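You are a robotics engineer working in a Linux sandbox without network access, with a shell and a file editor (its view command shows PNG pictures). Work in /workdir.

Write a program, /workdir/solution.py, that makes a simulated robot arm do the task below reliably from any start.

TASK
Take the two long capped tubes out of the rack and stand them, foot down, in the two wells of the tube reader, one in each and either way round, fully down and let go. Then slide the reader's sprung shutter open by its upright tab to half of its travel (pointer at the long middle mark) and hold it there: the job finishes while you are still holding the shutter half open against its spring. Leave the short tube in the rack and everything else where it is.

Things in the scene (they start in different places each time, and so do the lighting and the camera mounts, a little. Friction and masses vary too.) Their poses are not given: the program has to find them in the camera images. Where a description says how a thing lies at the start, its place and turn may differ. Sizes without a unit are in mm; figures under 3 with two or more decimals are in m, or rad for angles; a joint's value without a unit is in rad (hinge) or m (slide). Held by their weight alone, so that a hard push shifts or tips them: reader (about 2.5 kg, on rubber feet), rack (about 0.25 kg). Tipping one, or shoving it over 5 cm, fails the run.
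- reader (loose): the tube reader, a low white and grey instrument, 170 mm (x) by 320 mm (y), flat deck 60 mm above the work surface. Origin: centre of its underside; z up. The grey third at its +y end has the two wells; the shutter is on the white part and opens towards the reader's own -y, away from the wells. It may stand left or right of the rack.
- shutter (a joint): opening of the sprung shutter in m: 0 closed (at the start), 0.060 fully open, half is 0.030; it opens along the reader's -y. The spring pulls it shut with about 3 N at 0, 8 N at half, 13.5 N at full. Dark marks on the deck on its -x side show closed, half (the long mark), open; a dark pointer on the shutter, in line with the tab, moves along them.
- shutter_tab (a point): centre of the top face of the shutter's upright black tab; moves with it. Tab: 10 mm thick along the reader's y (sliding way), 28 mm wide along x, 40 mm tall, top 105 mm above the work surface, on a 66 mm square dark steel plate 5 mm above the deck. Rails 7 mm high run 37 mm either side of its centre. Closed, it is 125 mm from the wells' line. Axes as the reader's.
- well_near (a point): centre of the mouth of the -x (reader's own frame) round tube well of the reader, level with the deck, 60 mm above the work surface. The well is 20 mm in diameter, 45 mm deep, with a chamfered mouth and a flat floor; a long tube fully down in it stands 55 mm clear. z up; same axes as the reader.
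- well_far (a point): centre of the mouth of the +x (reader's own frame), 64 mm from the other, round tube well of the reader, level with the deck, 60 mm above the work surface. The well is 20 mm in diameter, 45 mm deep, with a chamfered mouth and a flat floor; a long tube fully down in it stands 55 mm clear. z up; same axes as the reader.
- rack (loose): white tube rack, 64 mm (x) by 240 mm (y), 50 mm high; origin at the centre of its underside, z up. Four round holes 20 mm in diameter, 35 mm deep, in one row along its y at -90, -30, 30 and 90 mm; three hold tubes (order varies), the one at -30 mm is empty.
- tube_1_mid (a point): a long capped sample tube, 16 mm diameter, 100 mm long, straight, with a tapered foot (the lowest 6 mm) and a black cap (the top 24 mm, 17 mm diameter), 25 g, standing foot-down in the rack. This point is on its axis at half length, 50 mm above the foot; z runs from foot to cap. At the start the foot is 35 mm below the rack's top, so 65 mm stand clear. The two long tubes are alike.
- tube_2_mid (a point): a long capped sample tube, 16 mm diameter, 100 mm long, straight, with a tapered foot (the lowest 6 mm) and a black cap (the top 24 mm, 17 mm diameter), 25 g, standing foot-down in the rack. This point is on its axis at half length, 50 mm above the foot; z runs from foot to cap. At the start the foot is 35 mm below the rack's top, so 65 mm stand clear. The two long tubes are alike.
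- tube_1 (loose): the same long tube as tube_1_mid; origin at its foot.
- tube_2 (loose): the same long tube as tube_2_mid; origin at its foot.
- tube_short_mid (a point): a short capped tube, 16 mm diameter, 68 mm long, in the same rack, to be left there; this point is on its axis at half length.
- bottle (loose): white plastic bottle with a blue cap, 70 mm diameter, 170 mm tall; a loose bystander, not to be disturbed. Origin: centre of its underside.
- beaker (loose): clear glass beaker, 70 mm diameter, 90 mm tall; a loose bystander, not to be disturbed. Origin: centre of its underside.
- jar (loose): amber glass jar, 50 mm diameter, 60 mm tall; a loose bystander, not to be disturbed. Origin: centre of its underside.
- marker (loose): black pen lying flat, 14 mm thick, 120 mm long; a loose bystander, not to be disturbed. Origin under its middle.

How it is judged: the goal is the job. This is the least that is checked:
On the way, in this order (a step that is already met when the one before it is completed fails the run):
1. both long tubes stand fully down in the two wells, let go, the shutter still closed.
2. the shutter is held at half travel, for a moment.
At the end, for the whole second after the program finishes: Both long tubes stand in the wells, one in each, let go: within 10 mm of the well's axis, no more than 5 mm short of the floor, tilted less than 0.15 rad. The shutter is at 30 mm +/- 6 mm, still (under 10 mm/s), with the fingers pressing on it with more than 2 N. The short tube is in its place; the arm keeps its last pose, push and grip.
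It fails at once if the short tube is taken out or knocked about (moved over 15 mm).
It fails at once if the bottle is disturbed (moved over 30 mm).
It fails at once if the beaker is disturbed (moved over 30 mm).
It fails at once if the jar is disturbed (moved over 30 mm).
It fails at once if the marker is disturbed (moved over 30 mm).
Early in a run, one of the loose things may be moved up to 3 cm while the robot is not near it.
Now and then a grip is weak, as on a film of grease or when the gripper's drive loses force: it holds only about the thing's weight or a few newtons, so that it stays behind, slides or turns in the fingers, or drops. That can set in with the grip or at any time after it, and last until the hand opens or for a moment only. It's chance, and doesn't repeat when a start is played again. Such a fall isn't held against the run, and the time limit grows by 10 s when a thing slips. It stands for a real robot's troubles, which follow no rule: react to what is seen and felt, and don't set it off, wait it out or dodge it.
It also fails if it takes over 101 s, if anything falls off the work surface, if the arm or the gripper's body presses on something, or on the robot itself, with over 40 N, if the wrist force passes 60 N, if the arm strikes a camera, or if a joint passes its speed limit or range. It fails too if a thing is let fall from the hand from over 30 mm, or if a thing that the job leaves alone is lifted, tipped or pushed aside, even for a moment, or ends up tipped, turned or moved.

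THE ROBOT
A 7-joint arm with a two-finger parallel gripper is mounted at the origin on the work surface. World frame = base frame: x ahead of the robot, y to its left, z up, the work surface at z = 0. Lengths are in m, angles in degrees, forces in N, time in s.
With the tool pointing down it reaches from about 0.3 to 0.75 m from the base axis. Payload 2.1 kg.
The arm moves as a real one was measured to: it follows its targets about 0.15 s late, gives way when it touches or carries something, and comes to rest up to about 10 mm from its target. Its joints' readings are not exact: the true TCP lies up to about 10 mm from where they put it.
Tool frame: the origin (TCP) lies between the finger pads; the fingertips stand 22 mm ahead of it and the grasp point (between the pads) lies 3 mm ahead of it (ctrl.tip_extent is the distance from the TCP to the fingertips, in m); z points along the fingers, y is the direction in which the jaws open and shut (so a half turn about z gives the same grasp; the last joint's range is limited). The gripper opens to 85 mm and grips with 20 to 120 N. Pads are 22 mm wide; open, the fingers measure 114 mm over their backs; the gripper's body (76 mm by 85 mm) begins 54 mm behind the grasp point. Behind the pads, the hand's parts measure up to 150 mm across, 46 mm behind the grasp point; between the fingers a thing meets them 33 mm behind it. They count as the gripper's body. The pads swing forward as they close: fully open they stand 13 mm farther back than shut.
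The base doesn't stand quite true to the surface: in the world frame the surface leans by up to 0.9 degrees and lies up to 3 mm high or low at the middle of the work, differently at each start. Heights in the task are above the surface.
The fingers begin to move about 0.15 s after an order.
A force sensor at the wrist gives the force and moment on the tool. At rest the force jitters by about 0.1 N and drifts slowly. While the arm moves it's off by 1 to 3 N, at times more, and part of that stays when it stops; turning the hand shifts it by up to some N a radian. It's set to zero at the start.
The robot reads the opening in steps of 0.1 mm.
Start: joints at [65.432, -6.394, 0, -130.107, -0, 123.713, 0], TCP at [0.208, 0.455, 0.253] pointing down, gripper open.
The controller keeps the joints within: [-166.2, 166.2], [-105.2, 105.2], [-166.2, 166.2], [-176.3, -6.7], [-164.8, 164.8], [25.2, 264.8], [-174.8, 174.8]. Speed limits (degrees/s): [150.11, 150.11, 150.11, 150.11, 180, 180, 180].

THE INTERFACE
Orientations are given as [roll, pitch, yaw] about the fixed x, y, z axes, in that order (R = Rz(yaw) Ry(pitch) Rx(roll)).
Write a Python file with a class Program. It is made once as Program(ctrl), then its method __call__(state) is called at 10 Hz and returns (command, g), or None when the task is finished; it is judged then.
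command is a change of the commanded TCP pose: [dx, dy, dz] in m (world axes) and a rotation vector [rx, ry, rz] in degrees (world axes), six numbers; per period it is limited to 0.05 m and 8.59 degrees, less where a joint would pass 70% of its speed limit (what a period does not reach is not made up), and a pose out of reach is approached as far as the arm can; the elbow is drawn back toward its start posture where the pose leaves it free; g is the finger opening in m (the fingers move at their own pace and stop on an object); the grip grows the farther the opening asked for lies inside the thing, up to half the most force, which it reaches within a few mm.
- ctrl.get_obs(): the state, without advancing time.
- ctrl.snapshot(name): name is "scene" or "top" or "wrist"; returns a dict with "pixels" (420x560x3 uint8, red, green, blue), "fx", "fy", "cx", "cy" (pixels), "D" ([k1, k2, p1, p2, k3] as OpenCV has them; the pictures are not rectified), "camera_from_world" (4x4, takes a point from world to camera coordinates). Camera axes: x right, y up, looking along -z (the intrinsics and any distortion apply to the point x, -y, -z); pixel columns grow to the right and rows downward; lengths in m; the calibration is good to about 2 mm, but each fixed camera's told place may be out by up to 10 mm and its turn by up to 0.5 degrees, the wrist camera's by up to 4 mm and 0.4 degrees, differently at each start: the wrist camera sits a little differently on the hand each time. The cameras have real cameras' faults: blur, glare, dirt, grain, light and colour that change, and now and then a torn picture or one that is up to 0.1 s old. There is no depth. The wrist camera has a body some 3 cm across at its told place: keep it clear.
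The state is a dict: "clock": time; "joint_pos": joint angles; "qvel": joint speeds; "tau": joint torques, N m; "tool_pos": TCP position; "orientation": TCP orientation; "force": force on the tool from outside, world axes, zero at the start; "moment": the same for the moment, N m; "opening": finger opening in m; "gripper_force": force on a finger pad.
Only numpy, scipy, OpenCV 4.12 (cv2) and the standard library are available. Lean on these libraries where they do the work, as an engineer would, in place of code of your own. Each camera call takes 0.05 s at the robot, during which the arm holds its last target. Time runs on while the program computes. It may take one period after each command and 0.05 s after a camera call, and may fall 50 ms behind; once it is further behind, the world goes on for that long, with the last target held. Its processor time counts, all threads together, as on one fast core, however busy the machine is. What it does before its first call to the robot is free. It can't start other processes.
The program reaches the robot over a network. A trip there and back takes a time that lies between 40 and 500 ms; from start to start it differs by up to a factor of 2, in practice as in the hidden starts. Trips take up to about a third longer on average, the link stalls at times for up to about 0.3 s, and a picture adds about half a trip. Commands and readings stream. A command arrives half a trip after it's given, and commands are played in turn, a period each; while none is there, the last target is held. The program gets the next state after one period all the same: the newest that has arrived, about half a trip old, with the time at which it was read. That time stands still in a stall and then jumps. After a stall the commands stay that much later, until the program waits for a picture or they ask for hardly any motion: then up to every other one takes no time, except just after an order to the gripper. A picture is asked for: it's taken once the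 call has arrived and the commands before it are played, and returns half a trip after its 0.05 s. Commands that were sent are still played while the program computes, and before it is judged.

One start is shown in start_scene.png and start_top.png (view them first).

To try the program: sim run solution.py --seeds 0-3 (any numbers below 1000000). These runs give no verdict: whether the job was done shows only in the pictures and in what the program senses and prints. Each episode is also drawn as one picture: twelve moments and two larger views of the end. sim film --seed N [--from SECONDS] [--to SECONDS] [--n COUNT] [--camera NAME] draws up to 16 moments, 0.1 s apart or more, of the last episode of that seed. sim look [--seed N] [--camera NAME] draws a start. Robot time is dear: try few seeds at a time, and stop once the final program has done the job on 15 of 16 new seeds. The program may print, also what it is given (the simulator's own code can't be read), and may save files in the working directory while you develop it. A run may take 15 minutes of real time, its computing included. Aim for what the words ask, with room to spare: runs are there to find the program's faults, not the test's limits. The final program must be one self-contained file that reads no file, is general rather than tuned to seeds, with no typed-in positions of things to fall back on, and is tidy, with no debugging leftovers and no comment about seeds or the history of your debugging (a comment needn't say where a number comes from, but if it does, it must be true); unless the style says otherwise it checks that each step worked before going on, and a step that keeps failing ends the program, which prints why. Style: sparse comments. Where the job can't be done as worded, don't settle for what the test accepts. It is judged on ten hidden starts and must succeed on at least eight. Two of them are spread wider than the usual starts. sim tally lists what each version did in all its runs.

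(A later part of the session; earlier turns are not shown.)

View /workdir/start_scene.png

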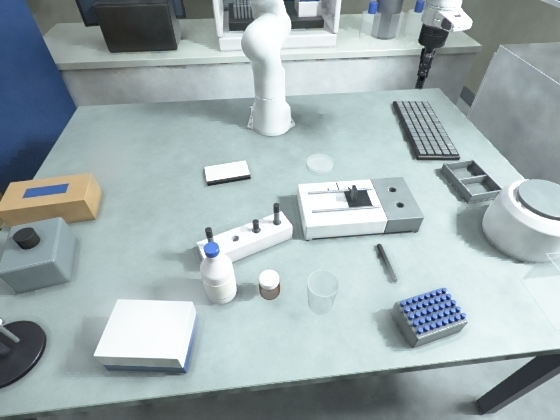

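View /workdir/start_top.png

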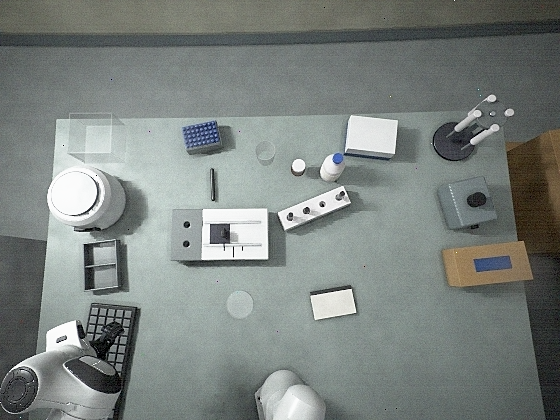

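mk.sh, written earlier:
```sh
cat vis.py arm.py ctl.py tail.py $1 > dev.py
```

```bash
cd /workdir && wc -l vis.py arm.py ctl.py && cat vis.py
```

```bash
cd /workdir && cat arm.py
```

```bash
cd /workdir && cat ctl.py; cat mk.sh tail.py drop.py show.py lg.py; ls d | head -50
```

```text
  489 vis.py
  223 arm.py
  350 ctl.py
 1062 total
"""Move the two long tubes from the rack to the reader, then hold its shutter half open."""
from collections import namedtuple

import cv2
import numpy as np
from scipy import fft
from scipy.ndimage import maximum_filter
from scipy.optimize import least_squares
from scipy.spatial.transform import Rotation as Rot

cv2.setNumThreads(1)

MM = 1e-3
X, Y, Z = np.eye(3)
ZERO = np.zeros(3)
DOWN = Rot.from_euler("x", 180, degrees=True)

TAB = np.array([0, -15, 105]) * MM
HALF_TRAVEL = 30 * MM
LENGTH, SHORT_LENGTH, CAP = 100 * MM, 68 * MM, 24 * MM
RADIUS = 7.8 * MM  # as a tube looks in the pictures


# ---------------------------------------------------------------- geometry

def unit(v):
    return v / np.maximum(np.linalg.norm(v, axis=-1, keepdims=True), 1e-12)


def turn(degrees, axis="z"):
    return Rot.from_euler(axis, degrees, degrees=True)


def wrap(degrees):
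    return (degrees + 180) % 360 - 180


def heading(v):
    return np.degrees(np.arctan2(v[1], v[0]))


class Pose(namedtuple("Pose", "p R")):
    def __call__(self, points):
        return self.R.apply(points) + self.p

    def __matmul__(self, other):
        return Pose(self(other.p), self.R * other.R)

    def inv(self):
        return Pose(-self.R.inv().apply(self.p), self.R.inv())

    def shifted(self, by):
        return Pose(self.p + by, self.R)

    def nudged(self, twist):
        return Pose(self.p + twist[:3], Rot.from_rotvec(twist[3:]) * self.R)

    def minus(self, other):
        return np.r_[self.p - other.p, (self.R * other.R.inv()).as_rotvec()]

    @property
    def up(self):
        return self.R.apply(Z)

    @property
    def yaw(self):
        return heading(self.R.apply(X))


class Tube(namedtuple("Tube", "top axis")):
    """The centre of the cap's end, and the direction from foot to cap."""

    @property
    def foot(self):
        return self.below_top(LENGTH)

    def below_top(self, distance):
        return self.top - distance * self.axis

    def moved(self, pose):
        return Tube(pose(self.top), pose.R.apply(self.axis))


# ---------------------------------------------------------------- edge models
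# An edge model is an (n, 3, 3) array: point, tangent, direction to the brighter side (or zero).

def line(a, b, bright, step):
    a, b = np.array(a) * MM, np.array(b) * MM
    n = max(2, round(np.linalg.norm(b - a) / (step * MM)))
    points = a + (np.arange(n)[:, None] + 0.5) / n * (b - a)
    return np.stack(np.broadcast_arrays(points, unit(b - a), bright), axis=1)


def along_x(x0, x1, y, z, sign, step=5):
    return line((x0, y, z), (x1, y, z), sign * Y, step)


def along_y(x, y0, y1, z, sign, step=5):
    return line((x, y0, z), (x, y1, z), sign * X, step)


def arc(centre, radius, degrees, outward=1, upward=0):
    angle = np.radians(degrees)[:, None]
    out = np.cos(angle) * X + np.sin(angle) * Y
    return np.stack([centre + radius * out, np.cross(Z, out), outward * out + upward * Z], axis=1)


def placed(edges, pose):
    out = edges @ pose.R.as_matrix().T
    out[:, 0] += pose.p
    return out


class Thing:
    """The rack or the reader: its fixed geometry and its latest known pose."""

    def __init__(self, name, size, holes, depth, rim, marks, extras):
        self.name, self.size, self.depth = name, np.array(size) * MM, depth * MM
        self.height = self.size[2]
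        self.holes = np.array([(x, y, size[2]) for x, y in holes]) * MM
        mouths = np.concatenate([arc(hole, 10.5 * MM, np.arange(0, 360, 15)) for hole in self.holes])
        self.rim = np.concatenate(rim)
        self.marks = np.concatenate(marks + [mouths]) if marks else np.zeros((0, 3, 3))
        self.pattern = np.concatenate([self.rim, self.marks if marks else mouths[::2]] + extras)
        self.pose = None
        self.known = False

    def covers(self, points, margin=0):
        local = (points[..., :2] - self.pose.p[:2]) @ self.pose.R.as_matrix()[:2, :2]
        return np.all(np.abs(local) < self.size[:2] / 2 + margin, axis=-1)

    def edges(self, view, pose):
        """Edges to fit, less those parts of the rim that nearly coincide with the bottom edge."""
        rim = placed(self.rim, pose)
        uv, inward, _ = view.normals(rim)
        side = ((uv - view.project(rim[:, 0] - self.height * Z)) * inward).sum(axis=1)
        return np.concatenate([self.rim[(side < -1.5) | (side > 7)], self.marks])


def make_reader():
    rim = [along_y(-84, -155, -90, 60, 1), along_y(-84, 30, 56, 60, 1, 2),
           along_y(83.4, -155, 55, 60, -1), along_x(-80, 80, -157.3, 60, 1)]
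    marks = [along_x(-80, 80, 59, 60, -1, 3)]
    for y, x in ((-15, -55.8), (-45, -77.8), (-75, -55.8)):
        marks += [along_x(x + 1, -44, y - 2, 60, -1, 2), along_x(x + 1, -44, y + 2, 60, 1, 2),
                  along_y(x, y - 1, y + 1, 60, -1, 0.5)]
    plate = [along_x(-31, 31, 33, 65, 1, 3), along_x(-31, 31, -33, 65, -1, 3)]
    return Thing("reader", (170, 320, 60), [(32, 110), (-32, 110)], 45, rim, marks, plate)


def make_rack():
    rim = [along_y(-31.6, -118, 118, 50, 1), along_y(31.6, -118, 118, 50, -1),
           along_x(-30, 30, -119.6, 50, 1, 2), along_x(-30, 30, 119.6, 50, -1, 2)]
    return Thing("rack", (64, 240, 50), [(0, y) for y in (-90, -30, 30, 90)], 35, rim, [], [])


def finger_edges():
    """Outline of the fully open pads in the tool frame."""
    right = np.concatenate([line((-7, 42.5, 8.6), (7, 42.5, 8.6), -Y, 1),
                            line((11, 42.5, 4), (11, 42.5, -16), -Y, 1),
                            line((-9, 43.5, 8.6), (-9, 49, 8.6), ZERO, 1),
                            line((-11, 45, -28.6), (-11, 49, -28.6), ZERO, 1)])
    return np.concatenate([right, right * [1, -1, 1]])


SHUTTER = np.concatenate([along_x(-42, -34, -17, 69, -1, 1), along_x(-42, -34, -13, 69, 1, 1),
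                          along_x(-31, -12, -33, 65, -1, 2)])


def tube_model(tube, eye, parts):
    """Edges of a tube seen from eye, in the frame that tube_frame gives."""
    near = np.arange(-70, 71, 10)
    over_top, over_foot = (unit(eye - end) @ tube.axis for end in (tube.top, tube.foot))
    sides = [(k, k * RADIUS / MM) for k in (-1, 1)]
    foot = (-94 * MM * Z, RADIUS) if abs(over_foot) > 0.85 else (-LENGTH * Z, 5 * MM)
    model = {"top": [arc(ZERO, RADIUS, near + 180 * (over_top > 0), 1, 1)],
             "rim": [arc(ZERO, RADIUS, near[::2] + 180 * (over_top <= 0), 0)],
             "cap": [line((0, y, -1), (0, y, -23), k * Y, 3) for k, y in sides],
             "collar": [arc(-CAP * Z, RADIUS, near, 0.5, -1)],
             "body": [line((0, y, -40), (0, y, -92), ZERO, 5) for _, y in sides],
             "foot": [arc(*foot, near + 180 * (over_foot < 0), 0)]}
    return np.concatenate(sum((model[part] for part in parts.split()), []))


def tube_frame(tube, eye):
    side = unit(np.cross(tube.axis, eye - tube.top))
    return Pose(tube.top, Rot.from_matrix(np.c_[np.cross(side, tube.axis), side, tube.axis]))


def tube_edges(tube, eye, parts):
    return placed(tube_model(tube, eye, parts), tube_frame(tube, eye))


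# ---------------------------------------------------------------- vision

def camera_pose(shot):
    """The camera's pose in the world, with OpenCV's axes."""
    world = np.linalg.inv(shot["camera_from_world"])
    return Pose(world[:3, 3], Rot.from_matrix(world[:3, :3]) * DOWN)


def gradient(grey, sigma=1.0, soft=4.0):
    """Gradient directions, with lengths that saturate at 1 on clear edges."""
    blurred = cv2.GaussianBlur(grey, (0, 0), sigma)
    g = np.dstack([cv2.Sobel(blurred, -1, 1, 0), cv2.Sobel(blurred, -1, 0, 1)]) / 8
    return g / np.sqrt((g * g).sum(axis=2, keepdims=True) + soft ** 2)


def sample(image, uv):
    return cv2.remap(image, uv.astype(np.float32), None, cv2.INTER_LINEAR)


class View:
    """An undistorted picture, the pose it was taken from, and a mask of its usable part."""

    def __init__(self, shot, camera, hand=None):
        self.K = np.array([[shot["fx"], 0, shot["cx"]], [0, shot["fy"], shot["cy"]], [0, 0, 1]])
        grey = cv2.cvtColor(shot["pixels"], cv2.COLOR_RGB2GRAY)
        maps = cv2.initUndistortRectifyMap(self.K, shot["D"], None, self.K, grey.shape[::-1], cv2.CV_32FC1)
        grey = cv2.remap(grey, *maps, cv2.INTER_CUBIC, borderMode=cv2.BORDER_REPLICATE)
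        self.grey = grey.astype(np.float32) * np.float32(128 / max(grey.mean(), 20))
        self.field = gradient(self.grey)
        self.frame = np.zeros_like(self.grey)
        self.frame[5:-5, 5:-5] = 1
        self.mask = self.frame.copy()
        self.camera, self.hand = camera, hand
        inverse = camera.inv()
        self.P = self.K @ np.c_[inverse.R.as_matrix(), inverse.p]

    def project(self, points):
        q = points @ self.P[:, :3].T + self.P[:, 3]
        return q[..., :2] / np.maximum(q[..., 2:], 1e-3)

    def hide(self, points):
        cv2.fillConvexPoly(self.mask, cv2.convexHull(np.int32(self.project(points))), 0)

    def hide_fingers(self, opening):
        tip = 23 - 13 * (opening / 0.085) ** 3
        for k in (-1, 1):
            inner, outer = k * (opening / MM / 2 - 1), k * (opening / MM / 2 + 17)
            self.hide(self.hand(np.array([(x, y, z) for x in (-12, 12) for y in (inner, outer)
                                          for z in (tip, -40)]) * MM))
        self.mask[315:] = 0

    def hide_tube(self, tube, length=LENGTH - 3 * MM, radius=RADIUS + 1.5 * MM):
        rings = [arc(z * Z, radius, np.arange(0, 360, 30))[:, 0] for z in (0, -length)]
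        self.hide(tube_frame(tube, self.camera.p)(np.concatenate(rings)))

    def sees(self, uv, masked=True):
        return sample(self.mask if masked else self.frame, uv) > 0.99

    def normals(self, edges):
        """Pixels of the edge points, their normals, and whether these point to the bright side."""
        uv = self.project(edges[:, 0])
        tangent, bright = (self.project(edges[:, 0] + 1e-4 * edges[:, k]) - uv for k in (1, 2))
        normal = unit(tangent[:, ::-1] * [1, -1])
        side = np.sign((normal * bright).sum(axis=1))
        return uv, normal * np.where(side < 0, -1, 1)[:, None], side != 0

    def support(self, edges, shifts, masked=True):
        """For each shift of an edge model, how well the gradients agree with it, from -1 to 1."""
        _, normal, signed = self.normals(edges)
        uv = self.project(edges[:, 0] + shifts[:, None])
        along = (sample(self.field, uv) * normal).sum(axis=2)
        return np.mean(np.where(signed, along, np.abs(along)) * self.sees(uv, masked), axis=1)

    def find_edges(self, edges, reach, masked):
        """Search along the normals: which points are seen, which met an edge, where, and the normals."""
        uv, normal, signed = self.normals(edges)
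        steps = np.arange(-reach - 1.5, reach + 1.6, 0.5)
        grid = uv[:, None] + steps[:, None] * normal[:, None]
        across = normal[:, None, ::-1] * [1, -1]
        profile = sum(sample(self.grey, grid + k * across) for k in (-1, 0, 1)) / 3
        slope = (profile[:, 4:] + profile[:, 3:-1] - profile[:, 1:-3] - profile[:, :-4]) / 3
        slope = np.where(signed[:, None], slope, np.abs(slope))
        steps = steps[2:-2]
        peak = (slope[:, 1:-1] >= slope[:, :-2]) & (slope[:, 1:-1] > slope[:, 2:])
        worth = np.where(peak, slope[:, 1:-1], 0) / (1 + (steps[1:-1] / reach) ** 2)
        best = worth.argmax(axis=1) + 1
        left, mid, right = (slope[np.arange(len(uv)), best + k] for k in (-1, 0, 1))
        shift = steps[best] + 0.25 * (right - left) / np.maximum(2 * mid - left - right, 1e-6)
        hit = uv + shift[:, None] * normal
        seen = self.sees(uv[None], masked)[0]
        found = seen & self.sees(hit[None], masked)[0] & (worth.max(axis=1) > 0) & (mid > 2.5)
        return seen, found, hit, normal

    def plan_view(self, corner, shape, cell, height):
        """The picture and its mask as seen from above on a level plane (columns: x, rows: y)."""
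        plane = np.array([[cell, 0, corner[0]], [0, cell, corner[1]], [0, 0, height], [0, 0, 1]])
        return [cv2.warpPerspective(image, self.P @ plane, shape,
                                    flags=cv2.INTER_LINEAR | cv2.WARP_INVERSE_MAP)
                for image in (self.grey, self.mask)]


def fit(views, shape, start, sigma, reaches, masked=True):
    """Fit the edge model shape(x, view) to the views, with a prior of sigma about start.

    Returns x and the share of the visible model that lies on edges.
    """
    start, sigma = np.array(start, float), np.array(sigma, float)
    x = start
    for reach in reaches:
        matches = [view.find_edges(shape(x, view), reach, masked) for view in views]

        def misses(y):
            return np.concatenate([
                ((view.project(shape(y, view)[found, 0]) - hit[found]) * normal[found]).sum(axis=1)
                for view, (_, found, hit, normal) in zip(views, matches)])

        def cost(u):
            miss, scale = misses(start + u * sigma), reach / 3
            return np.r_[np.sign(miss) * scale * np.sqrt(np.log1p((miss / scale) ** 2)), u]

        x = start + sigma * least_squares(cost, (x - start) / sigma, method="lm", max_nfev=40,
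                                          ftol=1e-3, xtol=1e-3).x
    seen = sum(match[0].sum() for match in matches)
    return x, np.sum(np.abs(misses(x)) < 1.2) / max(seen, len(matches[0][0]) / 3)


def search(pattern, height, views, centre, half, yaws, cell, allowed=None, count=1):
    """Scores and poses of the best level placements of a pattern within a window."""
    margin = int(np.linalg.norm(pattern[:, 0, :2], axis=1).max() / cell) + 2
    cells = np.round(np.array(half) / cell).astype(int)
    grid = np.dstack(np.meshgrid(*(centre[k] + np.arange(-cells[k], cells[k] + 1) * cell for k in (0, 1))))
    allowed = np.ones(grid.shape[:2], bool) if allowed is None else allowed(grid)
    if not allowed.any():
        return []
    shape = tuple(fft.next_fast_len(int(n)) for n in 2 * (cells + margin) + 1)
    # Directions are complex numbers; squared, they match edges of either polarity.
    signed = pattern[:, 2].any(axis=1)
    powers = (1,) if signed.all() else (1, 2)
    spectra = []
    for view in views:
        plan, mask = view.plan_view(grid[0, 0] - margin * cell, shape, cell, height)
        field = gradient(plan) * cv2.erode(mask, np.ones((5, 5)))[..., None]
        spectra.append([fft.fft2((field[..., 0] + 1j * field[..., 1]) ** n) for n in powers])
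    best, best_yaw = np.zeros(grid.shape[:2]), np.zeros(grid.shape[:2])
    for yaw in yaws:
        edges = placed(pattern, Pose(ZERO, turn(yaw)))
        col, row = (np.round(edges[:, 0, :2] / cell).astype(int) + margin).T
        weights = (edges[:, 2, :2] @ [1, 1j], ~signed * (edges[:, 1, :2] @ [1j, -1]) ** 2)
        templates = np.zeros((len(powers), *shape[::-1]), np.complex64)
        for template, weight in zip(templates, weights):
            np.add.at(template, (row, col), weight / len(edges))
        templates = fft.fft2(templates).conj()
        scores = [fft.ifft2((templates * s).sum(axis=0)).real[:grid.shape[0], :grid.shape[1]] for s in spectra]
        if len(views) > 1:
            # The cameras disagree by a centimetre or two.
            scores = [maximum_filter(score, 7) + 0.1 * score for score in scores]
        score = np.mean(scores, axis=0) * allowed
        best_yaw[score > best] = yaw
        best = np.maximum(best, score)
    peaks = np.argwhere(best == maximum_filter(best, 7))
    peaks = peaks[np.argsort(-best[tuple(peaks.T)])[:count]]
    return [(best[row, col], Pose(np.r_[grid[row, col], 0], turn(best_yaw[row, col]))) for row, col in peaks]


def refine(thing, view, guess, sigma):
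    edges = thing.edges(view, guess)
    x, share = fit([view], lambda x, _: placed(edges, guess.nudged(x)), np.zeros(6), sigma, (7, 4, 2))
    return guess.nudged(x), share


def locate(thing, view):
    """Pose of a thing that is within 6 cm of its last one, and the quality of the fit."""
    kept, kept_share = None, -1
    if thing.known:
        kept, kept_share = refine(thing, view, thing.pose, [4 * MM, 4 * MM, 1 * MM, 0.002, 0.002, 0.004])
    _, rough = search(thing.pattern, thing.height, [view], thing.pose.p, (0.06, 0.06),
                      thing.pose.yaw + np.arange(-14, 15, 2), 2.5 * MM)[0]
    pose, share = refine(thing, view, rough, [0.02, 0.02, 4 * MM, 0.004, 0.004, 0.1])
    return (pose, share) if share > kept_share + 0.1 else (kept, kept_share)


def mount_error(views):
    """How far the wrist camera sits from its told place, from where it sees the open fingers."""
    edges = finger_edges()
    span = np.arange(-5, 5.1) * MM
    offsets = np.array([(x, y, z) for x in span for y in span for z in span[1::2]])
    scores = sum(view.support(placed(edges, view.hand), -view.hand.R.apply(offsets), False) for view in views)
    return fit(views, lambda x, view: placed(edges, view.hand @ Pose(-x, Rot.identity())),
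               offsets[scores.argmax()], [4 * MM] * 3, (3, 2), False)


def standing_tube(view, thing, hole):
    """Look for a long tube standing in a hole, perhaps leaning: a score, and the tube."""
    pivot = thing.pose(hole - Z * thing.depth / 2)
    upright = Tube(pivot + thing.pose.up * (LENGTH - thing.depth / 2), thing.pose.up)
    edges = tube_edges(upright, view.camera.p, "top rim cap collar")
    span = np.arange(-9, 9.1, 0.75) * MM
    shifts = np.array([(x, y, 0) for x in span for y in span if np.hypot(x, y) < 9.1 * MM])
    scores = view.support(edges, shifts) - 0.1 * (shifts ** 2).sum(axis=1) / (9 * MM) ** 2
    x, _ = fit([view], lambda x, _: placed(edges, Pose(x, Rot.identity())), shifts[scores.argmax()],
               [2 * MM, 2 * MM, 0.2 * MM], (2,))
    return scores.max(), Tube(upright.top + x, unit(upright.top + x - pivot))


def slipped(tube, x):
    """A tube in the tool frame after: shift across, towards a pad and lengthwise, pitch, roll."""
    across = unit(np.cross(Y, tube.axis))
    axis = unit(np.cos(x[3]) * tube.axis + np.sin(x[3]) * across + x[4] * Y)
    return Tube(tube.below_top(CAP / 2) + x[0] * across + x[1] * Y + (CAP / 2 + x[2]) * axis, axis)


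def held_tube(view, expected):
    """Where a held tube now lies in the tool frame, and the quality of the fit."""
    eye, parts = view.camera.p, "top rim collar body foot"

    def polish(start):
        model = tube_model(start.moved(view.hand), eye, parts)
        x, share = fit([view], lambda x, _: placed(model, tube_frame(slipped(start, x).moved(view.hand), eye)),
                       np.zeros(5), [0.7 * MM, 1 * MM, 2 * MM, 0.03, 0.02], (4, 2), False)
        return slipped(start, x), share

    kept = polish(expected)
    if kept[1] > 0.8:
        return kept
    best = (-np.inf, None)
    slides = np.arange(-28, 29) * MM
    for pitch in np.radians(np.arange(-48, 49, 1.5)):
        tube = slipped(expected, [0, 0, 0, pitch, 0]).moved(view.hand)
        scores = view.support(tube_edges(tube, eye, parts), slides[:, None] * tube.axis, False)
        if scores.max() > best[0]:
            best = (scores.max(), slipped(expected, [0, 0, slides[scores.argmax()], pitch, 0]))
    other = polish(best[1])
    return other if other[1] > kept[1] + 0.15 else kept


def cap_contrast(view, tube):
    """How much darker the cap's end of a tube is than its body (log ratio)."""
    side = tube_frame(tube, view.camera.p).R.apply(Y)
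    cap, body = (np.median(sample(view.grey, view.project(
        tube.below_top(np.array(span)[:, None, None] * MM) + np.arange(-5, 6)[:, None] * MM * side)))
        for span in (range(4, 21, 2), range(30, 61, 3)))
    return np.log((body + 8) / (cap + 8))


def tube_score(view, tube):
    """Evidence that a free tube is here: a dark cap on a paler body, and every part of its outline."""
    groups = []
    for parts, pieces in (("top", 1), ("collar", 1), ("cap", 2), ("body", 2)):
        for edges in np.split(tube_edges(tube, view.camera.p, parts), pieces):
            seen = view.sees(view.project(edges[None, :, 0])).mean()
            groups.append(view.support(edges, ZERO[None])[0] / max(seen, 0.6))
    return (np.mean(groups) + np.mean(sorted(groups)[:2])) / 2 * np.clip(cap_contrast(view, tube) / 0.35, 0, 1)


def fit_free_tube(views, guess, slack=1.0):
    """Refine a tube that is seen whole; slack scales how far its height and slope may change."""
    side = unit(np.cross(Z, guess.axis))
    rise = np.cross(guess.axis, side)
    sight = unit(views[-1].camera.p - guess.top)
    models = {view: tube_model(guess, view.camera.p, "top cap collar body foot") for view in views}

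    def tube(x):
        axis = unit(guess.axis + x[3] * side + x[4] * rise)
        return Tube(guess.below_top(CAP) + [x[0], x[1], 0] + x[2] * sight + CAP * axis, axis)

    x, _ = fit(views, lambda x, view: placed(models[view], tube_frame(tube(x), view.camera.p)), np.zeros(5),
               [4 * MM, 4 * MM, 1.5 * MM * slack, 0.1, 0.02 * slack], (5, 3, 2))
    return tube(x)


def fallen_tube(view, centre, half, things):
    """Look for a tube lying on the surface or on top of a thing: a score, and the tube."""
    outline = np.concatenate([along_x(-48, -28, 8, 0, 1, 2), along_x(-48, -28, -8, 0, -1, 2),
                              along_y(-50, -6, 6, 0, -1, 1), along_y(-26, -6, 6, 0, 1, 0.6),
                              along_x(-22, 42, 8, 0, 0, 3), along_x(-22, 42, -8, 0, 0, 3)])
    levels = [(RADIUS, lambda xy: ~np.any([thing.covers(xy) for thing in things], axis=0))]
    levels += [(thing.pose.p[2] + thing.height + RADIUS, lambda xy, thing=thing: thing.covers(xy, 10 * MM))
               for thing in things]
    best = (0, None)
    for height, allowed in levels:
        pattern = placed(outline, Pose(height * Z, turn(0)))
        for _, pose in search(pattern, height, [view], centre, (half, half), np.arange(0, 360, 6), 2 * MM,
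                              allowed, count=5):
            tube = fit_free_tube([view], Tube(pose(height * Z - LENGTH / 2 * X), -pose.R.apply(X)), 3)
            score = tube_score(view, tube)
            if score > best[0]:
                best = (score, tube)
    return best


def shutter_opening(view, reader):
    """How far the pointer stands from the closed mark, and how clearly it is seen."""
    edges, way = placed(SHUTTER, reader.pose), -reader.pose.R.apply(Y)
    openings = np.arange(-3, 63, 0.25) * MM
    scores = view.support(edges, openings[:, None] * way)
    return openings[scores.argmax()], scores.max()
```

```text


# ---------------------------------------------------------------- arm

LINKS = [(0, 0.333, 0), (0, 0, -90), (0, 0.316, 90), (0.0825, 0, 90),
         (-0.0825, 0.384, -90), (0, 0, 90), (0.088, 0.2584, 90)]  # modified DH: a, d, alpha
JOINT_OFFSETS = np.array([0, 0.2, 0.2, 0, 1.3, -0.5, 0.1])  # degrees, calibrated with the wrist camera
# The wrist's stiffness and the joints' friction (N m) are fitted to logged motion.
JOINT_STIFFNESS = np.diag([40, 30, 50, 25, 35, 25, 10])
WRIST_STIFFNESS = np.diag([230] * 3 + [6] * 3)
FRICTION = np.array([0.2, 0.85, 0, 0.6, 0.72, 0.88, 0.25])
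TORQUE_BIAS = np.array([0, -0.39, 0, 0.22, 0, -0.05, 0])
STEERED = [0, 1, 3, 4, 5, 6]  # the controller sets the elbow's swing
TRIM_LIMIT = np.array([0.02] * 3 + [0.03] * 3)
OPEN, AJAR, NARROW = 85 * MM, 40 * MM, 30 * MM


def kinematics(joints):
    """The tool's pose and its Jacobian per degree."""
    T, frames = np.eye(4), []
    for (a, d, alpha), angle in zip(LINKS, np.radians(joints)):
        ca, sa, c, s = np.cos(np.radians(alpha)), np.sin(np.radians(alpha)), np.cos(angle), np.sin(angle)
        T = T @ [[c, -s, 0, a], [s * ca, c * ca, -sa, -d * sa], [s * sa, c * sa, ca, d * ca], [0, 0, 0, 1]]
        frames.append(T)
    axes, origins = np.array(frames)[:, :3, 2], np.array(frames)[:, :3, 3]
    jacobian = np.c_[np.cross(axes, T[:3, 3] - origins), axes].T
    return Pose(T[:3, 3], Rot.from_matrix(T[:3, :3])), np.radians(jacobian)


class Failure(Exception):
    pass


class Arm:
    """Motion primitives; each is a generator that yields one command per period."""

    def __init__(self, ctrl):
        self.ctrl = ctrl
        self.state = ctrl.get_obs()
        self.update(self.state)
        self.sent, self.goal, self.last_goal = self.read, self.hand, self.hand
        self.trim = np.zeros(6)
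        self.slack = np.zeros(7)
        self.opening = OPEN
        self.told_mount = self.mount = self.read.inv() @ camera_pose(ctrl.snapshot("wrist"))

    def update(self, state):
        self.last, self.state = self.state, state
        self.fresh = state["clock"] > self.last["clock"]
        self.read = Pose(np.array(state["tool_pos"]), Rot.from_euler("xyz", state["orientation"], degrees=True))
        joints = np.array(state["joint_pos"])
        true, self.jacobian = kinematics(joints + JOINT_OFFSETS)
        self.correction = true @ kinematics(joints)[0].inv()
        self.hand = self.correction @ self.read
        self.force = np.array(state["force"])
        self.speed = np.linalg.norm(self.jacobian[:3] @ state["qvel"])

    def error(self):
        return self.goal.minus(self.hand)

    def joint_change(self, twist):
        change = np.zeros(7)
        change[STEERED] = np.linalg.lstsq(self.jacobian[:, STEERED], twist, rcond=1e-3)[0]
        return change

    def friction_lead(self):
        """The offset of the target that cancels friction in the joints' directions of travel."""
        tool = np.degrees(self.jacobian)
        wrist = tool.copy()
        wrist[:3] += np.cross(tool[3:].T, -0.08 * self.hand.up).T
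        stiffness = JOINT_STIFFNESS + wrist.T @ WRIST_STIFFNESS @ wrist
        return tool @ np.linalg.solve(stiffness, TORQUE_BIAS + FRICTION * self.slack)

    def tick(self):
        self.slack = np.clip(self.slack + self.joint_change(self.goal.minus(self.last_goal)) / 0.1, -1, 1)
        self.last_goal = self.goal
        target = self.correction.inv() @ self.goal.nudged(self.trim + self.friction_lead())
        step = target.minus(self.sent)
        self.sent = target
        yield np.r_[step[:3], np.degrees(step[3:])], self.opening

    def wait(self, periods):
        for _ in range(periods):
            yield from self.tick()

    def pull_in(self, gain, free):
        """Work off the pose error, except along the unit vector free."""
        if self.fresh:
            error = self.error()
            error[:3] -= free * (free @ error[:3])
            self.trim = np.clip(self.trim + gain * error, -TRIM_LIMIT, TRIM_LIMIT)

    def move(self, goal, speed=0.4, until=None):
        """Smooth free move; True if until() cut it short."""
        start, trim = self.goal, self.trim
        twist = goal.minus(start)
        last_joint = self.state["joint_pos"][6] - np.degrees(twist[5]) + heading(goal.p) - heading(start.p)
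        if abs(twist[5]) > 0.6 and abs(last_joint) > 185:
            twist[3:] *= 1 - 2 * np.pi / np.linalg.norm(twist[3:])  # the long way round
        length, angle = np.linalg.norm(twist[:3]), np.linalg.norm(twist[3:])
        seconds = max(1.5 * length / speed, np.sqrt(6 * length), 1.5 * angle / 1.35, np.sqrt(1.5 * angle))
        periods = max(1, int(np.ceil(10 * seconds)))
        fade = 1 - np.exp(-length / 0.15 - angle / 0.5)
        for u in np.arange(1, periods + 1) / periods:
            u = u * u * (3 - 2 * u)
            self.goal = start.nudged(u * twist)
            self.trim = trim * (1 - u * fade)
            yield from self.tick()
            if until and until():
                return True
        return False

    def settle(self):
        """Wait for the hand to stand still near its goal."""
        yield from self.wait(3)
        for period in range(30):
            error = self.error()
            near = np.linalg.norm(error[:3]) < 12 * MM and np.linalg.norm(error[3:]) < 0.05
            if self.fresh and self.speed < 0.008:
                if near:
                    return
                if period >= 7 and np.linalg.norm(self.force) < 8:
                    # The controller dropped part of the motion: go on from where the hand is.
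                    goal, self.sent = self.goal, self.read
                    self.goal = self.last_goal = self.hand
                    yield from self.move(goal)
                    yield from self.wait(7)
                    return
            yield from self.tick()

    def centre(self, direction, tolerance):
        """Work off the error across a direction of travel."""
        for _ in range(15):
            if self.speed < 0.015 and np.linalg.norm(np.cross(self.error()[:3], direction)) < tolerance:
                return
            self.pull_in(0.25, direction)
            yield from self.tick()

    def probe(self, direction, distance, speed, limit, steer=np.inf):
        """Advance in a straight line, correcting sideways over the first steer metres.

        True if a force above the limit stopped the hand first.
        """
        start, zero = self.goal, self.force
        travel = 0
        for _ in range(int(10 * distance / speed) + 20):
            done = (self.hand.p - start.p) @ direction
            push = self.force - zero
            stalled = travel == distance and self.speed < 0.004
            if -push @ direction > (limit / 2 if stalled else limit) or np.linalg.norm(push) > limit + 12:
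                self.give_way(direction)
                return True
            if done > distance - 1.5 * MM:
                break
            if travel < distance:
                travel = min(travel + speed / 10, distance)
            elif self.fresh and self.speed < 0.01:
                self.trim[:3] += np.clip(0.3 * (distance - done), 0.5 * MM, 2 * MM) * direction
            self.goal = start.shifted(travel * direction)
            if done < steer:
                self.pull_in(0.2, direction)
            yield from self.tick()
        return False

    def drag(self, direction, distance, press, zero):
        """Move a gripped slider, pressing down on it and yielding sideways; zero is the free force."""
        start, begin = self.goal, self.hand.p
        path = [0] * 4
        for _ in range(60):
            load = self.force - zero
            excess = load - press * Z
            if not self.firm() or abs(load @ direction) > 22:
                return
            miss = path[-4] - (self.hand.p - begin) @ direction
            if path[-4] == distance and abs(miss) < 1 * MM and self.speed < 0.004:
                return
            if self.fresh:
                self.trim[:3] += 0.25 * MM * (excess - direction * (excess @ direction)) + 0.2 * miss * direction
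                self.trim[:3] = np.clip(self.trim[:3], -0.045, 0.045)
            step = 3 * MM if load[2] > press / 3 or len(path) > 14 else 0
            path.append(distance if abs(distance - path[-1]) <= step else path[-1] + np.sign(distance) * step)
            self.goal = start.shifted(path[-1] * direction)
            yield from self.tick()

    def give_way(self, direction):
        """Take the target back to where the hand is along this direction."""
        self.goal = self.last_goal = self.goal.shifted(-direction * (direction @ self.error()[:3]))
        self.trim[:3] -= direction * (direction @ self.trim[:3])

    def grip(self):
        """Close the fingers; returns the width of what they hold."""
        self.opening = 0
        yield from self.wait(4)
        for _ in range(15):
            now, before = self.state["opening"], self.last["opening"]
            if self.fresh and now < 24 * MM and abs(now - before) < 0.3 * MM:
                break
            yield from self.tick()
        return self.state["opening"]

    def empty(self):
        return self.state["opening"] < 6 * MM

    def firm(self):
        return not self.empty() and self.state["gripper_force"] > 25

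    def release(self, opening=AJAR):
        self.opening = opening
        for _ in range(20):
            yield from self.tick()
            if self.state["opening"] > 24 * MM:
                return

    def look(self):
        shot = self.ctrl.snapshot("wrist")
        hand = self.correction @ camera_pose(shot) @ self.told_mount.inv()
        view = View(shot, hand @ self.mount, hand)
        view.hide_fingers(self.state["opening"])
        return view

    def fixed_view(self, name):
        shot = self.ctrl.snapshot(name)
        return View(shot, camera_pose(shot))
```

```text


# ---------------------------------------------------------------- task

SURVEY = Pose(np.array([0.54, 0, 0.40]), DOWN)
RACK_VIEW, READER_VIEW = np.array([(0, -17, 185), (10, 0, 190)]) * MM  # places of the TCP
LAY_DOWN = np.array([-35, 78, 68]) * MM  # a free strip of the reader's deck
GRIP_DEPTH = 7 * MM  # of the TCP under the top of a cap
CARRY_HEIGHT = 140 * MM  # of a carried tube's foot
SAFE_HEIGHT = 200 * MM
SLANT = 45  # degrees between the fingers and a tube that is taken up to be stood on end
SHUTTER_PRESS = 15  # N; without it the spring can drag the reader along
CAP_SEEN, TUBE_SEEN = 0.55, 0.4
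RETRY_OFFSETS = np.array([(0, 0, 0), (0, 0, 0), (3, 0, 0), (-3, 0, 0), (0, 3, 0), (0, -3, 0)]) * MM


class Lost(Exception):
    """The tube is not, or no longer, in the fingers."""


def above(thing, point, height=0):
    """Hand pointing down, square to a thing, over one of its points."""
    return Pose(thing.pose(point + height * Z), thing.pose.R * DOWN)


class Program:
    def __init__(self, ctrl):
        self.arm = Arm(ctrl)
        self.tip = ctrl.tip_extent
        self.rack, self.reader = make_rack(), make_reader()
        self.waiting = []  # the rack's holes with a long tube in them
        self.filled = [False, False]
        self.held = None  # in the tool frame
        self.last_seen = None
        self.steps = self.run()

    def __call__(self, state):
        self.arm.update(state)
        try:
            return next(self.steps, None)
        except Failure as failure:
            print("Stopped:", failure)
            return None

    def note(self, *a, **k):
        pass

    def run(self):
        yield from self.survey()
        yield from self.inspect_rack()
        if len(self.waiting) < 2:
            raise Failure("two long tubes cannot be made out in the rack")
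        for _ in range(8):
            try:
                if sum(self.filled) + len(self.waiting) < 2:
                    yield from self.pick_fallen()
                else:
                    yield from self.pick(self.rack.holes[self.waiting[0]])
                yield from self.insert(self.reader.holes[self.filled.index(False)])
                yield from self.inspect_wells()
            except Lost:
                yield from self.take_stock()
            if all(self.filled):
                yield from self.hold_shutter()
                return
        raise Failure("the tubes keep slipping away")

    # -------- looking

    def survey(self):
        """Find the rack and the reader roughly, and calibrate the wrist camera on the fingers."""
        arm, reader, rack = self.arm, self.reader, self.rack
        first = arm.look()
        yield from arm.move(SURVEY, 0.55)
        yield from arm.settle()
        wrist = arm.look()
        offset, share = mount_error([first, wrist])
        self.note('mount', offset * 1e3, share)
        if share > 0.5:
            arm.mount = arm.told_mount.shifted(offset)
        views = [wrist, arm.fixed_view("top"), arm.fixed_view("scene")]
        window = (views, (0.55, 0), (0.25, 0.45), np.arange(-80, 81, 4), 5 * MM)
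        s1, reader.pose = search(reader.pattern, reader.height, *window)[0]
        s2, rack.pose = search(rack.pattern, rack.height, *window, lambda xy: ~reader.covers(xy, 20 * MM))[0]
        self.note('survey', s1, reader.pose.p, reader.pose.yaw, s2, rack.pose.p, rack.pose.yaw)

    def sight(self, thing):
        """Take a wrist picture; update the pose of the thing, and of the held tube, from it."""
        yield from self.arm.settle()
        for _ in range(4):
            view = self.arm.look()
            if self.held is not None:
                self.check_held()
                held, share = held_tube(view, self.held)
                self.note('held', held.top * 1e3, held.foot * 1e3, share, view=view, edges=tube_edges(held.moved(view.hand), view.camera.p, "top rim collar body foot"))
                if share > 0.4:
                    self.held = held
                view.hide_tube(self.held.moved(view.hand))
            pose, share = locate(thing, view)
            self.note(thing.name, pose.p * 1e3, pose.R.as_euler('xyz', degrees=True), share, view=view, edges=placed(thing.edges(view, pose), pose))
            if share > 0.5:
                thing.pose, thing.known = pose, True
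                return view
            yield from self.arm.wait(2)
        raise Failure(f"the {thing.name} cannot be made out")

    def inspect(self, thing, viewpoint, expected):
        """For each hole of a thing, the evidence for a long tube; looks again if there are too few."""
        for shift in (ZERO, np.array([10, 20, 10]) * MM):
            yield from self.arm.move(above(thing, viewpoint + shift))
            view = yield from self.sight(thing)
            scores = np.array([standing_tube(view, thing, hole)[0] for hole in thing.holes])
            self.note('tubes', scores)
            if np.sum(scores > CAP_SEEN) >= expected:
                break
        return scores

    def inspect_rack(self, expected=2):
        scores = yield from self.inspect(self.rack, RACK_VIEW, expected)
        best = np.argsort(-scores)[:2 - sum(self.filled)]
        self.waiting = [k for k in best if scores[k] > CAP_SEEN]

    def inspect_wells(self, added=1):
        scores = yield from self.inspect(self.reader, READER_VIEW, sum(self.filled) + added)
        self.filled = list(scores > CAP_SEEN)

    def take_stock(self):
        """After losing a tube, see whether it stands in a hole close by."""
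        arm = self.arm
        self.note('lost', self.last_seen)
        self.held = None
        yield from arm.release()
        yield from self.rise()
        for thing, inspect in ((self.rack, self.inspect_rack), (self.reader, self.inspect_wells)):
            if np.linalg.norm((thing.pose(thing.holes) - self.last_seen)[:, :2], axis=1).min() < 30 * MM:
                yield from inspect(0)

    # -------- tubes

    def rise(self):
        yield from self.arm.move(self.arm.goal.shifted(Z * max(0, SAFE_HEIGHT - self.arm.goal.p[2])))

    def check_held(self):
        if self.arm.empty():
            raise Lost
        self.last_seen = self.arm.hand(self.held.foot)

    def carry(self, goal, speed=0.4):
        yield from self.arm.move(goal, speed, self.check_held)

    def close_on(self, tube):
        """Grip a tube and note where it lies in the hand."""
        yield from self.arm.grip()
        top, axis = tube.moved(self.arm.hand.inv())
        self.note('grip', self.arm.state['opening'], self.arm.force, self.arm.state['gripper_force'], top * 1e3, axis)
        self.held = Tube(top * [1, 0, 1], unit(axis * [1, 0, 1]))
        self.check_held()

    def lift_off(self, up, distance):
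        """Start to lift the gripped tube; if the grip gives, set it down again."""
        arm, start = self.arm, self.arm.goal
        arm.trim[:] = 0
        if arm.firm():
            yield from arm.probe(up, distance, 0.05, 15)
        self.check_held()
        if not arm.firm():
            yield from arm.move(start)
            yield from arm.wait(3)
            raise Lost

    def pick(self, hole):
        arm, rack = self.arm, self.rack
        arm.opening = AJAR
        yield from arm.move(above(rack, hole, LENGTH - rack.depth + 55 * MM))
        view = yield from self.sight(rack)
        score, tube = standing_tube(view, rack, hole)
        self.note('cap', score, rack.pose.inv()(tube.top) * 1e3, view=view, edges=tube_edges(tube, view.camera.p, "top rim cap collar"))
        self.last_seen, up = tube.top, rack.pose.up
        if score < 0.8 * CAP_SEEN:
            raise Lost
        yield from arm.move(Pose(tube.top + 45 * MM * up, rack.pose.R * DOWN))
        if (yield from arm.probe(-up, 45 * MM + GRIP_DEPTH, 0.06, 7)):
            raise Lost
        yield from arm.centre(up, 2 * MM)
        yield from self.close_on(tube)
        self.waiting.pop(0)
        yield from self.lift_off(up, 25 * MM)
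        yield from self.carry(arm.goal.shifted(Z * (CARRY_HEIGHT - arm.goal(self.held.foot)[2])))

    def presenting(self, well, height):
        """The hand's pose that holds the tube upright with its foot this high over a well."""
        reader = self.reader.pose
        # A slanted hand leans towards the robot's base.
        facing = heading(reader(well)) - reader.yaw if self.held.axis[0] > 0.35 else 0
        R = reader.R * turn(facing) * DOWN * Rot.align_vectors(-Z, self.held.axis)[0]
        return Pose(reader(well + height * Z) - R.apply(self.held.foot), R)

    def insert(self, well):
        arm, reader = self.arm, self.reader
        yield from self.carry(self.presenting(well, CARRY_HEIGHT - reader.height))
        yield from self.sight(reader)
        for offset in RETRY_OFFSETS:
            yield from self.carry(self.presenting(well, 24 * MM), 0.2)
            yield from self.sight(reader)
            up = reader.pose.up
            yield from self.carry(self.presenting(well + offset, 20 * MM))
            yield from arm.probe(-up, 13 * MM, 0.025, 8)
            yield from arm.centre(up, 1.2 * MM)
            self.check_held()
            self.note('enter', arm.error()[:3] * 1e3)
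            blocked = yield from arm.probe(-up, reader.depth + 10 * MM, 0.035, 9, 8 * MM)
            height = (arm.hand(self.held.foot) - reader.pose(well)) @ up
            self.note('insert', blocked, reader.pose.inv()(arm.hand(self.held.foot)) * 1e3, arm.force, arm.state['gripper_force'])
            self.check_held()
            if height < 10 * MM - reader.depth:
                break
            yield from arm.probe(up, 10 * MM - height, 0.05, 15, 0)
        else:
            raise Failure("the tube will not go into its well")
        yield from arm.release()
        self.held = None
        yield from arm.move(arm.goal.shifted(55 * MM * Z))

    # -------- a fallen tube

    def look_for_fallen(self, centre, half):
        view = self.arm.look()
        in_rack = [LENGTH if k in self.waiting else SHORT_LENGTH for k in range(len(self.rack.holes))]
        for thing, lengths in ((self.rack, in_rack), (self.reader, np.multiply(self.filled, LENGTH))):
            for hole, length in zip(thing.holes, lengths):
                clear = max(length - thing.depth, 0)
                view.hide_tube(Tube(thing.pose(hole + clear * Z), thing.pose.up), clear, 13 * MM)
        score, tube = fallen_tube(view, centre, half, (self.rack, self.reader))
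        self.note('fallen', score, None if tube is None else (tube.top * 1e3, tube.axis), view=view, edges=None if tube is None else tube_edges(tube, view.camera.p, "top cap collar body foot"))
        return tube if score > TUBE_SEEN else None

    def find_fallen(self):
        arm = self.arm
        arm.opening = OPEN
        for shift in ((0, 0), (-0.15, 0), (0.12, 0), (0, 0.2), (0, -0.2)):
            centre = np.clip(self.last_seen[:2] + shift, (0.35, -0.4), (0.68, 0.4))
            yield from arm.move(Pose(np.r_[centre, 0.3] + 0.02 * X, DOWN))
            yield from arm.settle()
            tube = self.look_for_fallen(centre, 0.2)
            if tube is not None:
                return tube
        raise Failure("the dropped tube cannot be found")

    def study(self, tube, R):
        """Measure a lying tube from close by, with the hand turned to R."""
        middle = tube.below_top(LENGTH / 2)
        yield from self.arm.move(Pose(middle + R.apply([15 * MM, 0, -120 * MM]), R))
        yield from self.arm.settle()
        tube = self.look_for_fallen(middle, 0.06)
        if tube is None:
            raise Lost
        self.last_seen = tube.below_top(LENGTH / 2)
        return tube

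    def pinch(self, tube, point, R, corner):
        """Come down on a lying tube until the pads' lowest corner is beside and just under a point."""
        arm = self.arm
        arm.opening = NARROW
        yield from arm.move(Pose(point + 35 * MM * Z - R.apply(corner), R))
        yield from arm.settle()
        if (yield from arm.probe(-Z, 35 * MM + RADIUS + 2 * MM, 0.03, 5)):
            if (arm.hand(corner) - point)[2] > -2 * MM:
                raise Lost
        yield from arm.move(arm.goal.shifted(1.5 * MM * Z))
        yield from arm.wait(2)
        yield from self.close_on(tube)
        yield from self.lift_off(Z, 10 * MM)

    def pick_fallen(self):
        """Lay the tube on the deck with its cap towards the robot, then take it there at a slant."""
        arm, reader = self.arm, self.reader
        tube = yield from self.find_fallen()

        def square_to(tube):
            radial = heading(tube.top)
            return turn(radial + wrap(2 * (heading(tube.axis) - radial)) / 2) * DOWN

        tube = yield from self.study(tube, square_to(tube))
        yield from self.pinch(tube, tube.below_top(LENGTH / 2), square_to(tube), self.tip * Z)
        yield from self.carry(arm.goal.shifted(Z * (0.16 - arm.goal.p[2])))

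        # The last joint cannot turn the camera straight away from the base.
        radial = heading(reader.pose(LAY_DOWN))
        skew = wrap(reader.pose.yaw - radial)
        footward = turn(radial + np.copysign(max(abs(skew), 22), skew))
        R = footward * DOWN if self.held.axis[0] < 0 else footward * turn(180) * DOWN
        R = R * Rot.align_vectors(np.sign(self.held.axis[0]) * X, self.held.axis)[0]
        middle = self.held.below_top(LENGTH / 2)
        yield from self.carry(Pose(reader.pose(LAY_DOWN + 75 * MM * Z) - R.apply(middle), R))
        yield from self.carry(arm.goal.shifted(-55 * MM * Z))
        yield from arm.settle()
        yield from arm.probe(-Z, 30 * MM, 0.03, 5)
        tube = self.held.moved(arm.hand)
        self.check_held()
        yield from arm.release(NARROW)
        self.held = None
        yield from self.rise()

        def facing_foot(tube):
            return turn(heading(tube.axis)) * DOWN

        yield from arm.move(Pose(arm.goal.p, facing_foot(tube)))
        tube = yield from self.study(tube, facing_foot(tube) * turn(-SLANT, "y"))
        R = facing_foot(tube) * turn(-SLANT, "y")
        yield from self.pinch(tube, tube.below_top(CAP / 2), R, np.array([10 * MM, 0, self.tip - 1 * MM]))
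        yield from self.carry(arm.goal.shifted(60 * MM * Z))
        yield from self.carry(Pose(arm.goal.p + 80 * MM * Z, facing_foot(tube)))
        yield from self.carry(Pose(arm.goal.p, turn(radial) * DOWN))

    # -------- the shutter

    def hold_shutter(self):
        arm, reader = self.arm, self.reader
        for _ in range(3):
            up, way = reader.pose.up, -reader.pose.R.apply(Y)
            yield from arm.move(above(reader, TAB, 45 * MM))
            yield from arm.wait(2)
            blocked = yield from arm.probe(-up, 48 * MM, 0.06, 7)
            if not blocked:
                yield from arm.centre(up, 2 * MM)
                zero = arm.force
                yield from arm.grip()
                self.note('tab', arm.state['opening'], arm.force)
                closed, opening = arm.hand, 0
                for _ in range(5):
                    yield from arm.drag(way, HALF_TRAVEL - opening, SHUTTER_PRESS, zero)
                    self.note('pulled', arm.force - zero, arm.trim * 1e3, arm.error() * 1e3)
                    if not arm.firm():
                        break
                    view = self.arm.look()
                    reader.pose = locate(reader, view)[0]
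                    opening, clarity = shutter_opening(view, reader)
                    self.note('open', opening, clarity, (arm.hand.p - closed.p) @ way, reader.pose.p * 1e3, view=view, edges=placed(reader.marks, reader.pose))
                    if clarity < 0.4:
                        opening = (arm.hand.p - closed.p) @ way
                    yield from arm.wait(1)
                    if abs(opening - HALF_TRAVEL) < 2 * MM and arm.firm():
                        return
                arm.trim[:] = 0
                yield from arm.move(closed, 0.05)
                yield from arm.wait(4)
                yield from arm.release()
            yield from arm.move(arm.goal.shifted(55 * MM * Z))
            yield from self.inspect_wells(0)
        raise Failure("the shutter cannot be held at half travel")
cat vis.py arm.py ctl.py tail.py $1 > dev.py

import pickle,time,os
np.set_printoptions(precision=2,suppress=True,linewidth=170)
_P=Program
class Spy:
    def __init__(s,c): s.c=c; s.shots=[]; s.tip_extent=c.tip_extent
    def get_obs(s): return s.c.get_obs()
    def snapshot(s,n):
        q=s.c.snapshot(n); s.shots.append(q); return q
class Program(_P):
    def __init__(s,c):
        s.spy=Spy(c); s.log=[]; s.notes=[]; s.id=f'{time.time()%1e6:.2f}_{np.random.default_rng().integers(100)}'; print('id',s.id)
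        super().__init__(s.spy)
    def note(s,*a,view=None,edges=None):
        print(f"{s.arm.state['clock']:.1f}",*[round(float(x),4) if isinstance(x,(float,np.floating)) else x for x in a])
        if view is not None:
            T=lambda P:None if P is None else (P.p,P.R.as_quat())
            s.notes.append((a[0],s.arm.state['clock'],s.spy.shots[-1],T(view.camera),T(view.hand),edges,{k.name:T(k.pose) for k in (s.rack,s.reader)}))
    def __call__(s,st):
        try: r=super().__call__(st)
        except Exception:
            import traceback; print(traceback.format_exc()); r=None
        a=s.arm; s.log.append((st,a.goal.p,a.hand.p,a.trim.copy(),a.opening,a.error()))
        if r is None or (st['clock']>98 and len(s.log)%20==0): s.save()
        return r
    def save(s): pickle.dump((s.log,s.notes,s.spy.shots),open(f'd/r_{s.id}.pkl','wb'))

_Q=Program
class Program(_Q):
    """dev only: opens the fingers for a moment while carrying"""
    def __init__(s,c):
        super().__init__(c); r=np.random.default_rng(); s.u=r.uniform(.05,1); s.which=r.integers(2); s.n=0; s.done=False; print('drop at',s.u,s.which)
    def __call__(s,st):
        r=super().__call__(st)
        if r is not None and not s.done and s.held is not None and sum(s.filled)==s.which:
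            if not hasattr(s,'p0'): s.p0=s.arm.goal.p
            w=s.reader.pose(s.reader.holes[s.which]);D=np.linalg.norm((w-s.p0)[:2]);d=np.linalg.norm((s.arm.goal.p-s.p0)[:2])
            if d>s.u*D*.97: s.done=True; s.n=3; print('DROP',st['clock'])
        if s.n>0 and r is not None: s.n-=1; r=(r[0],.019)
        return r
import sys,pickle,glob
exec(open('vis.py').read()); exec(open('arm.py').read()); exec(open('ctl.py').read())
np.set_printoptions(precision=2,suppress=True,linewidth=170)
def draw(view,E,img=None,s=2,c=(0,0,255)):
    if img is None: img=cv2.cvtColor(cv2.resize(np.clip(view.grey*.9,0,255).astype('u1'),None,fx=s,fy=s,interpolation=cv2.INTER_CUBIC),cv2.COLOR_GRAY2BGR)
    if E is not None:
      for u in view.project(E[:,0]):
        if np.abs(u).max()<2000: cv2.circle(img,tuple(np.round((u+.5)*s-.5).astype(int)),0 if s<2 else 1,c,-1)
    return img
U=lambda t:None if t is None else Pose(t[0],Rot.from_quat(t[1]))
def load(i):
    log,notes,shots=pickle.load(open(glob.glob(f'd/r_{i}*')[0],'rb'))
    return log,[(n,t,View(s,U(c),U(h)),E,{k:U(v) for k,v in P.items()},s) for n,t,s,c,h,E,P in notes],shots
def grid(I,n=4):
    I=list(I)
    while len(I)%n: I.append(I[0]*0)
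    return np.vstack([np.hstack(I[i:i+n]) for i in range(0,len(I),n)])
if __name__=='__main__':
    log,N,_=load(sys.argv[1]); I=[]
    a,b=map(float,sys.argv[2:4]) if len(sys.argv)>2 else (0,999)
    for n,t,v,E,P,s in N:
        if a<=t<=b:
            im=draw(v,E,s=1); cv2.putText(im,f'{n} {t:.1f}',(5,20),0,.6,(0,255,255),2); I.append(im)
    cv2.imwrite('m.png',grid(I))
from show import *
log,N,_=load(sys.argv[1]);a,b=map(float,sys.argv[2:4])
for st,g,h,tr,op,e in log:
    if a<=st['clock']<=b: print(f"{st['clock']:.2f}",'goal',g*1e3,'err',e[:3]*1e3,np.degrees(e[3:]),'trim',tr[:3]*1e3,np.degrees(tr[3:]),'F',st['force'],round(st['opening']*1e3,1),round(st['gripper_force'],1))
a_1799217294.920.pkl
a_1799217332.030.pkl
a_1799217332.205.pkl
a_1799217332.212.pkl
a_1799217332.630.pkl
c_1799217877.629.pkl
c_1799217881.016.pkl
c_1799217883.897.pkl
cal.pkl
r_218165.49_43.pkl
r_218166.01_89.pkl
r_218962.57_92.pkl
r_218962.71_37.pkl
r_218962.78_82.pkl
r_218962.83_34.pkl
r_219437.90_64.pkl
r_219667.55_11.pkl
r_219667.57_52.pkl
r_219667.68_55.pkl
r_219667.85_12.pkl
r_220563.79_0.pkl
r_220563.84_66.pkl
r_220564.04_13.pkl
r_220564.13_35.pkl
```

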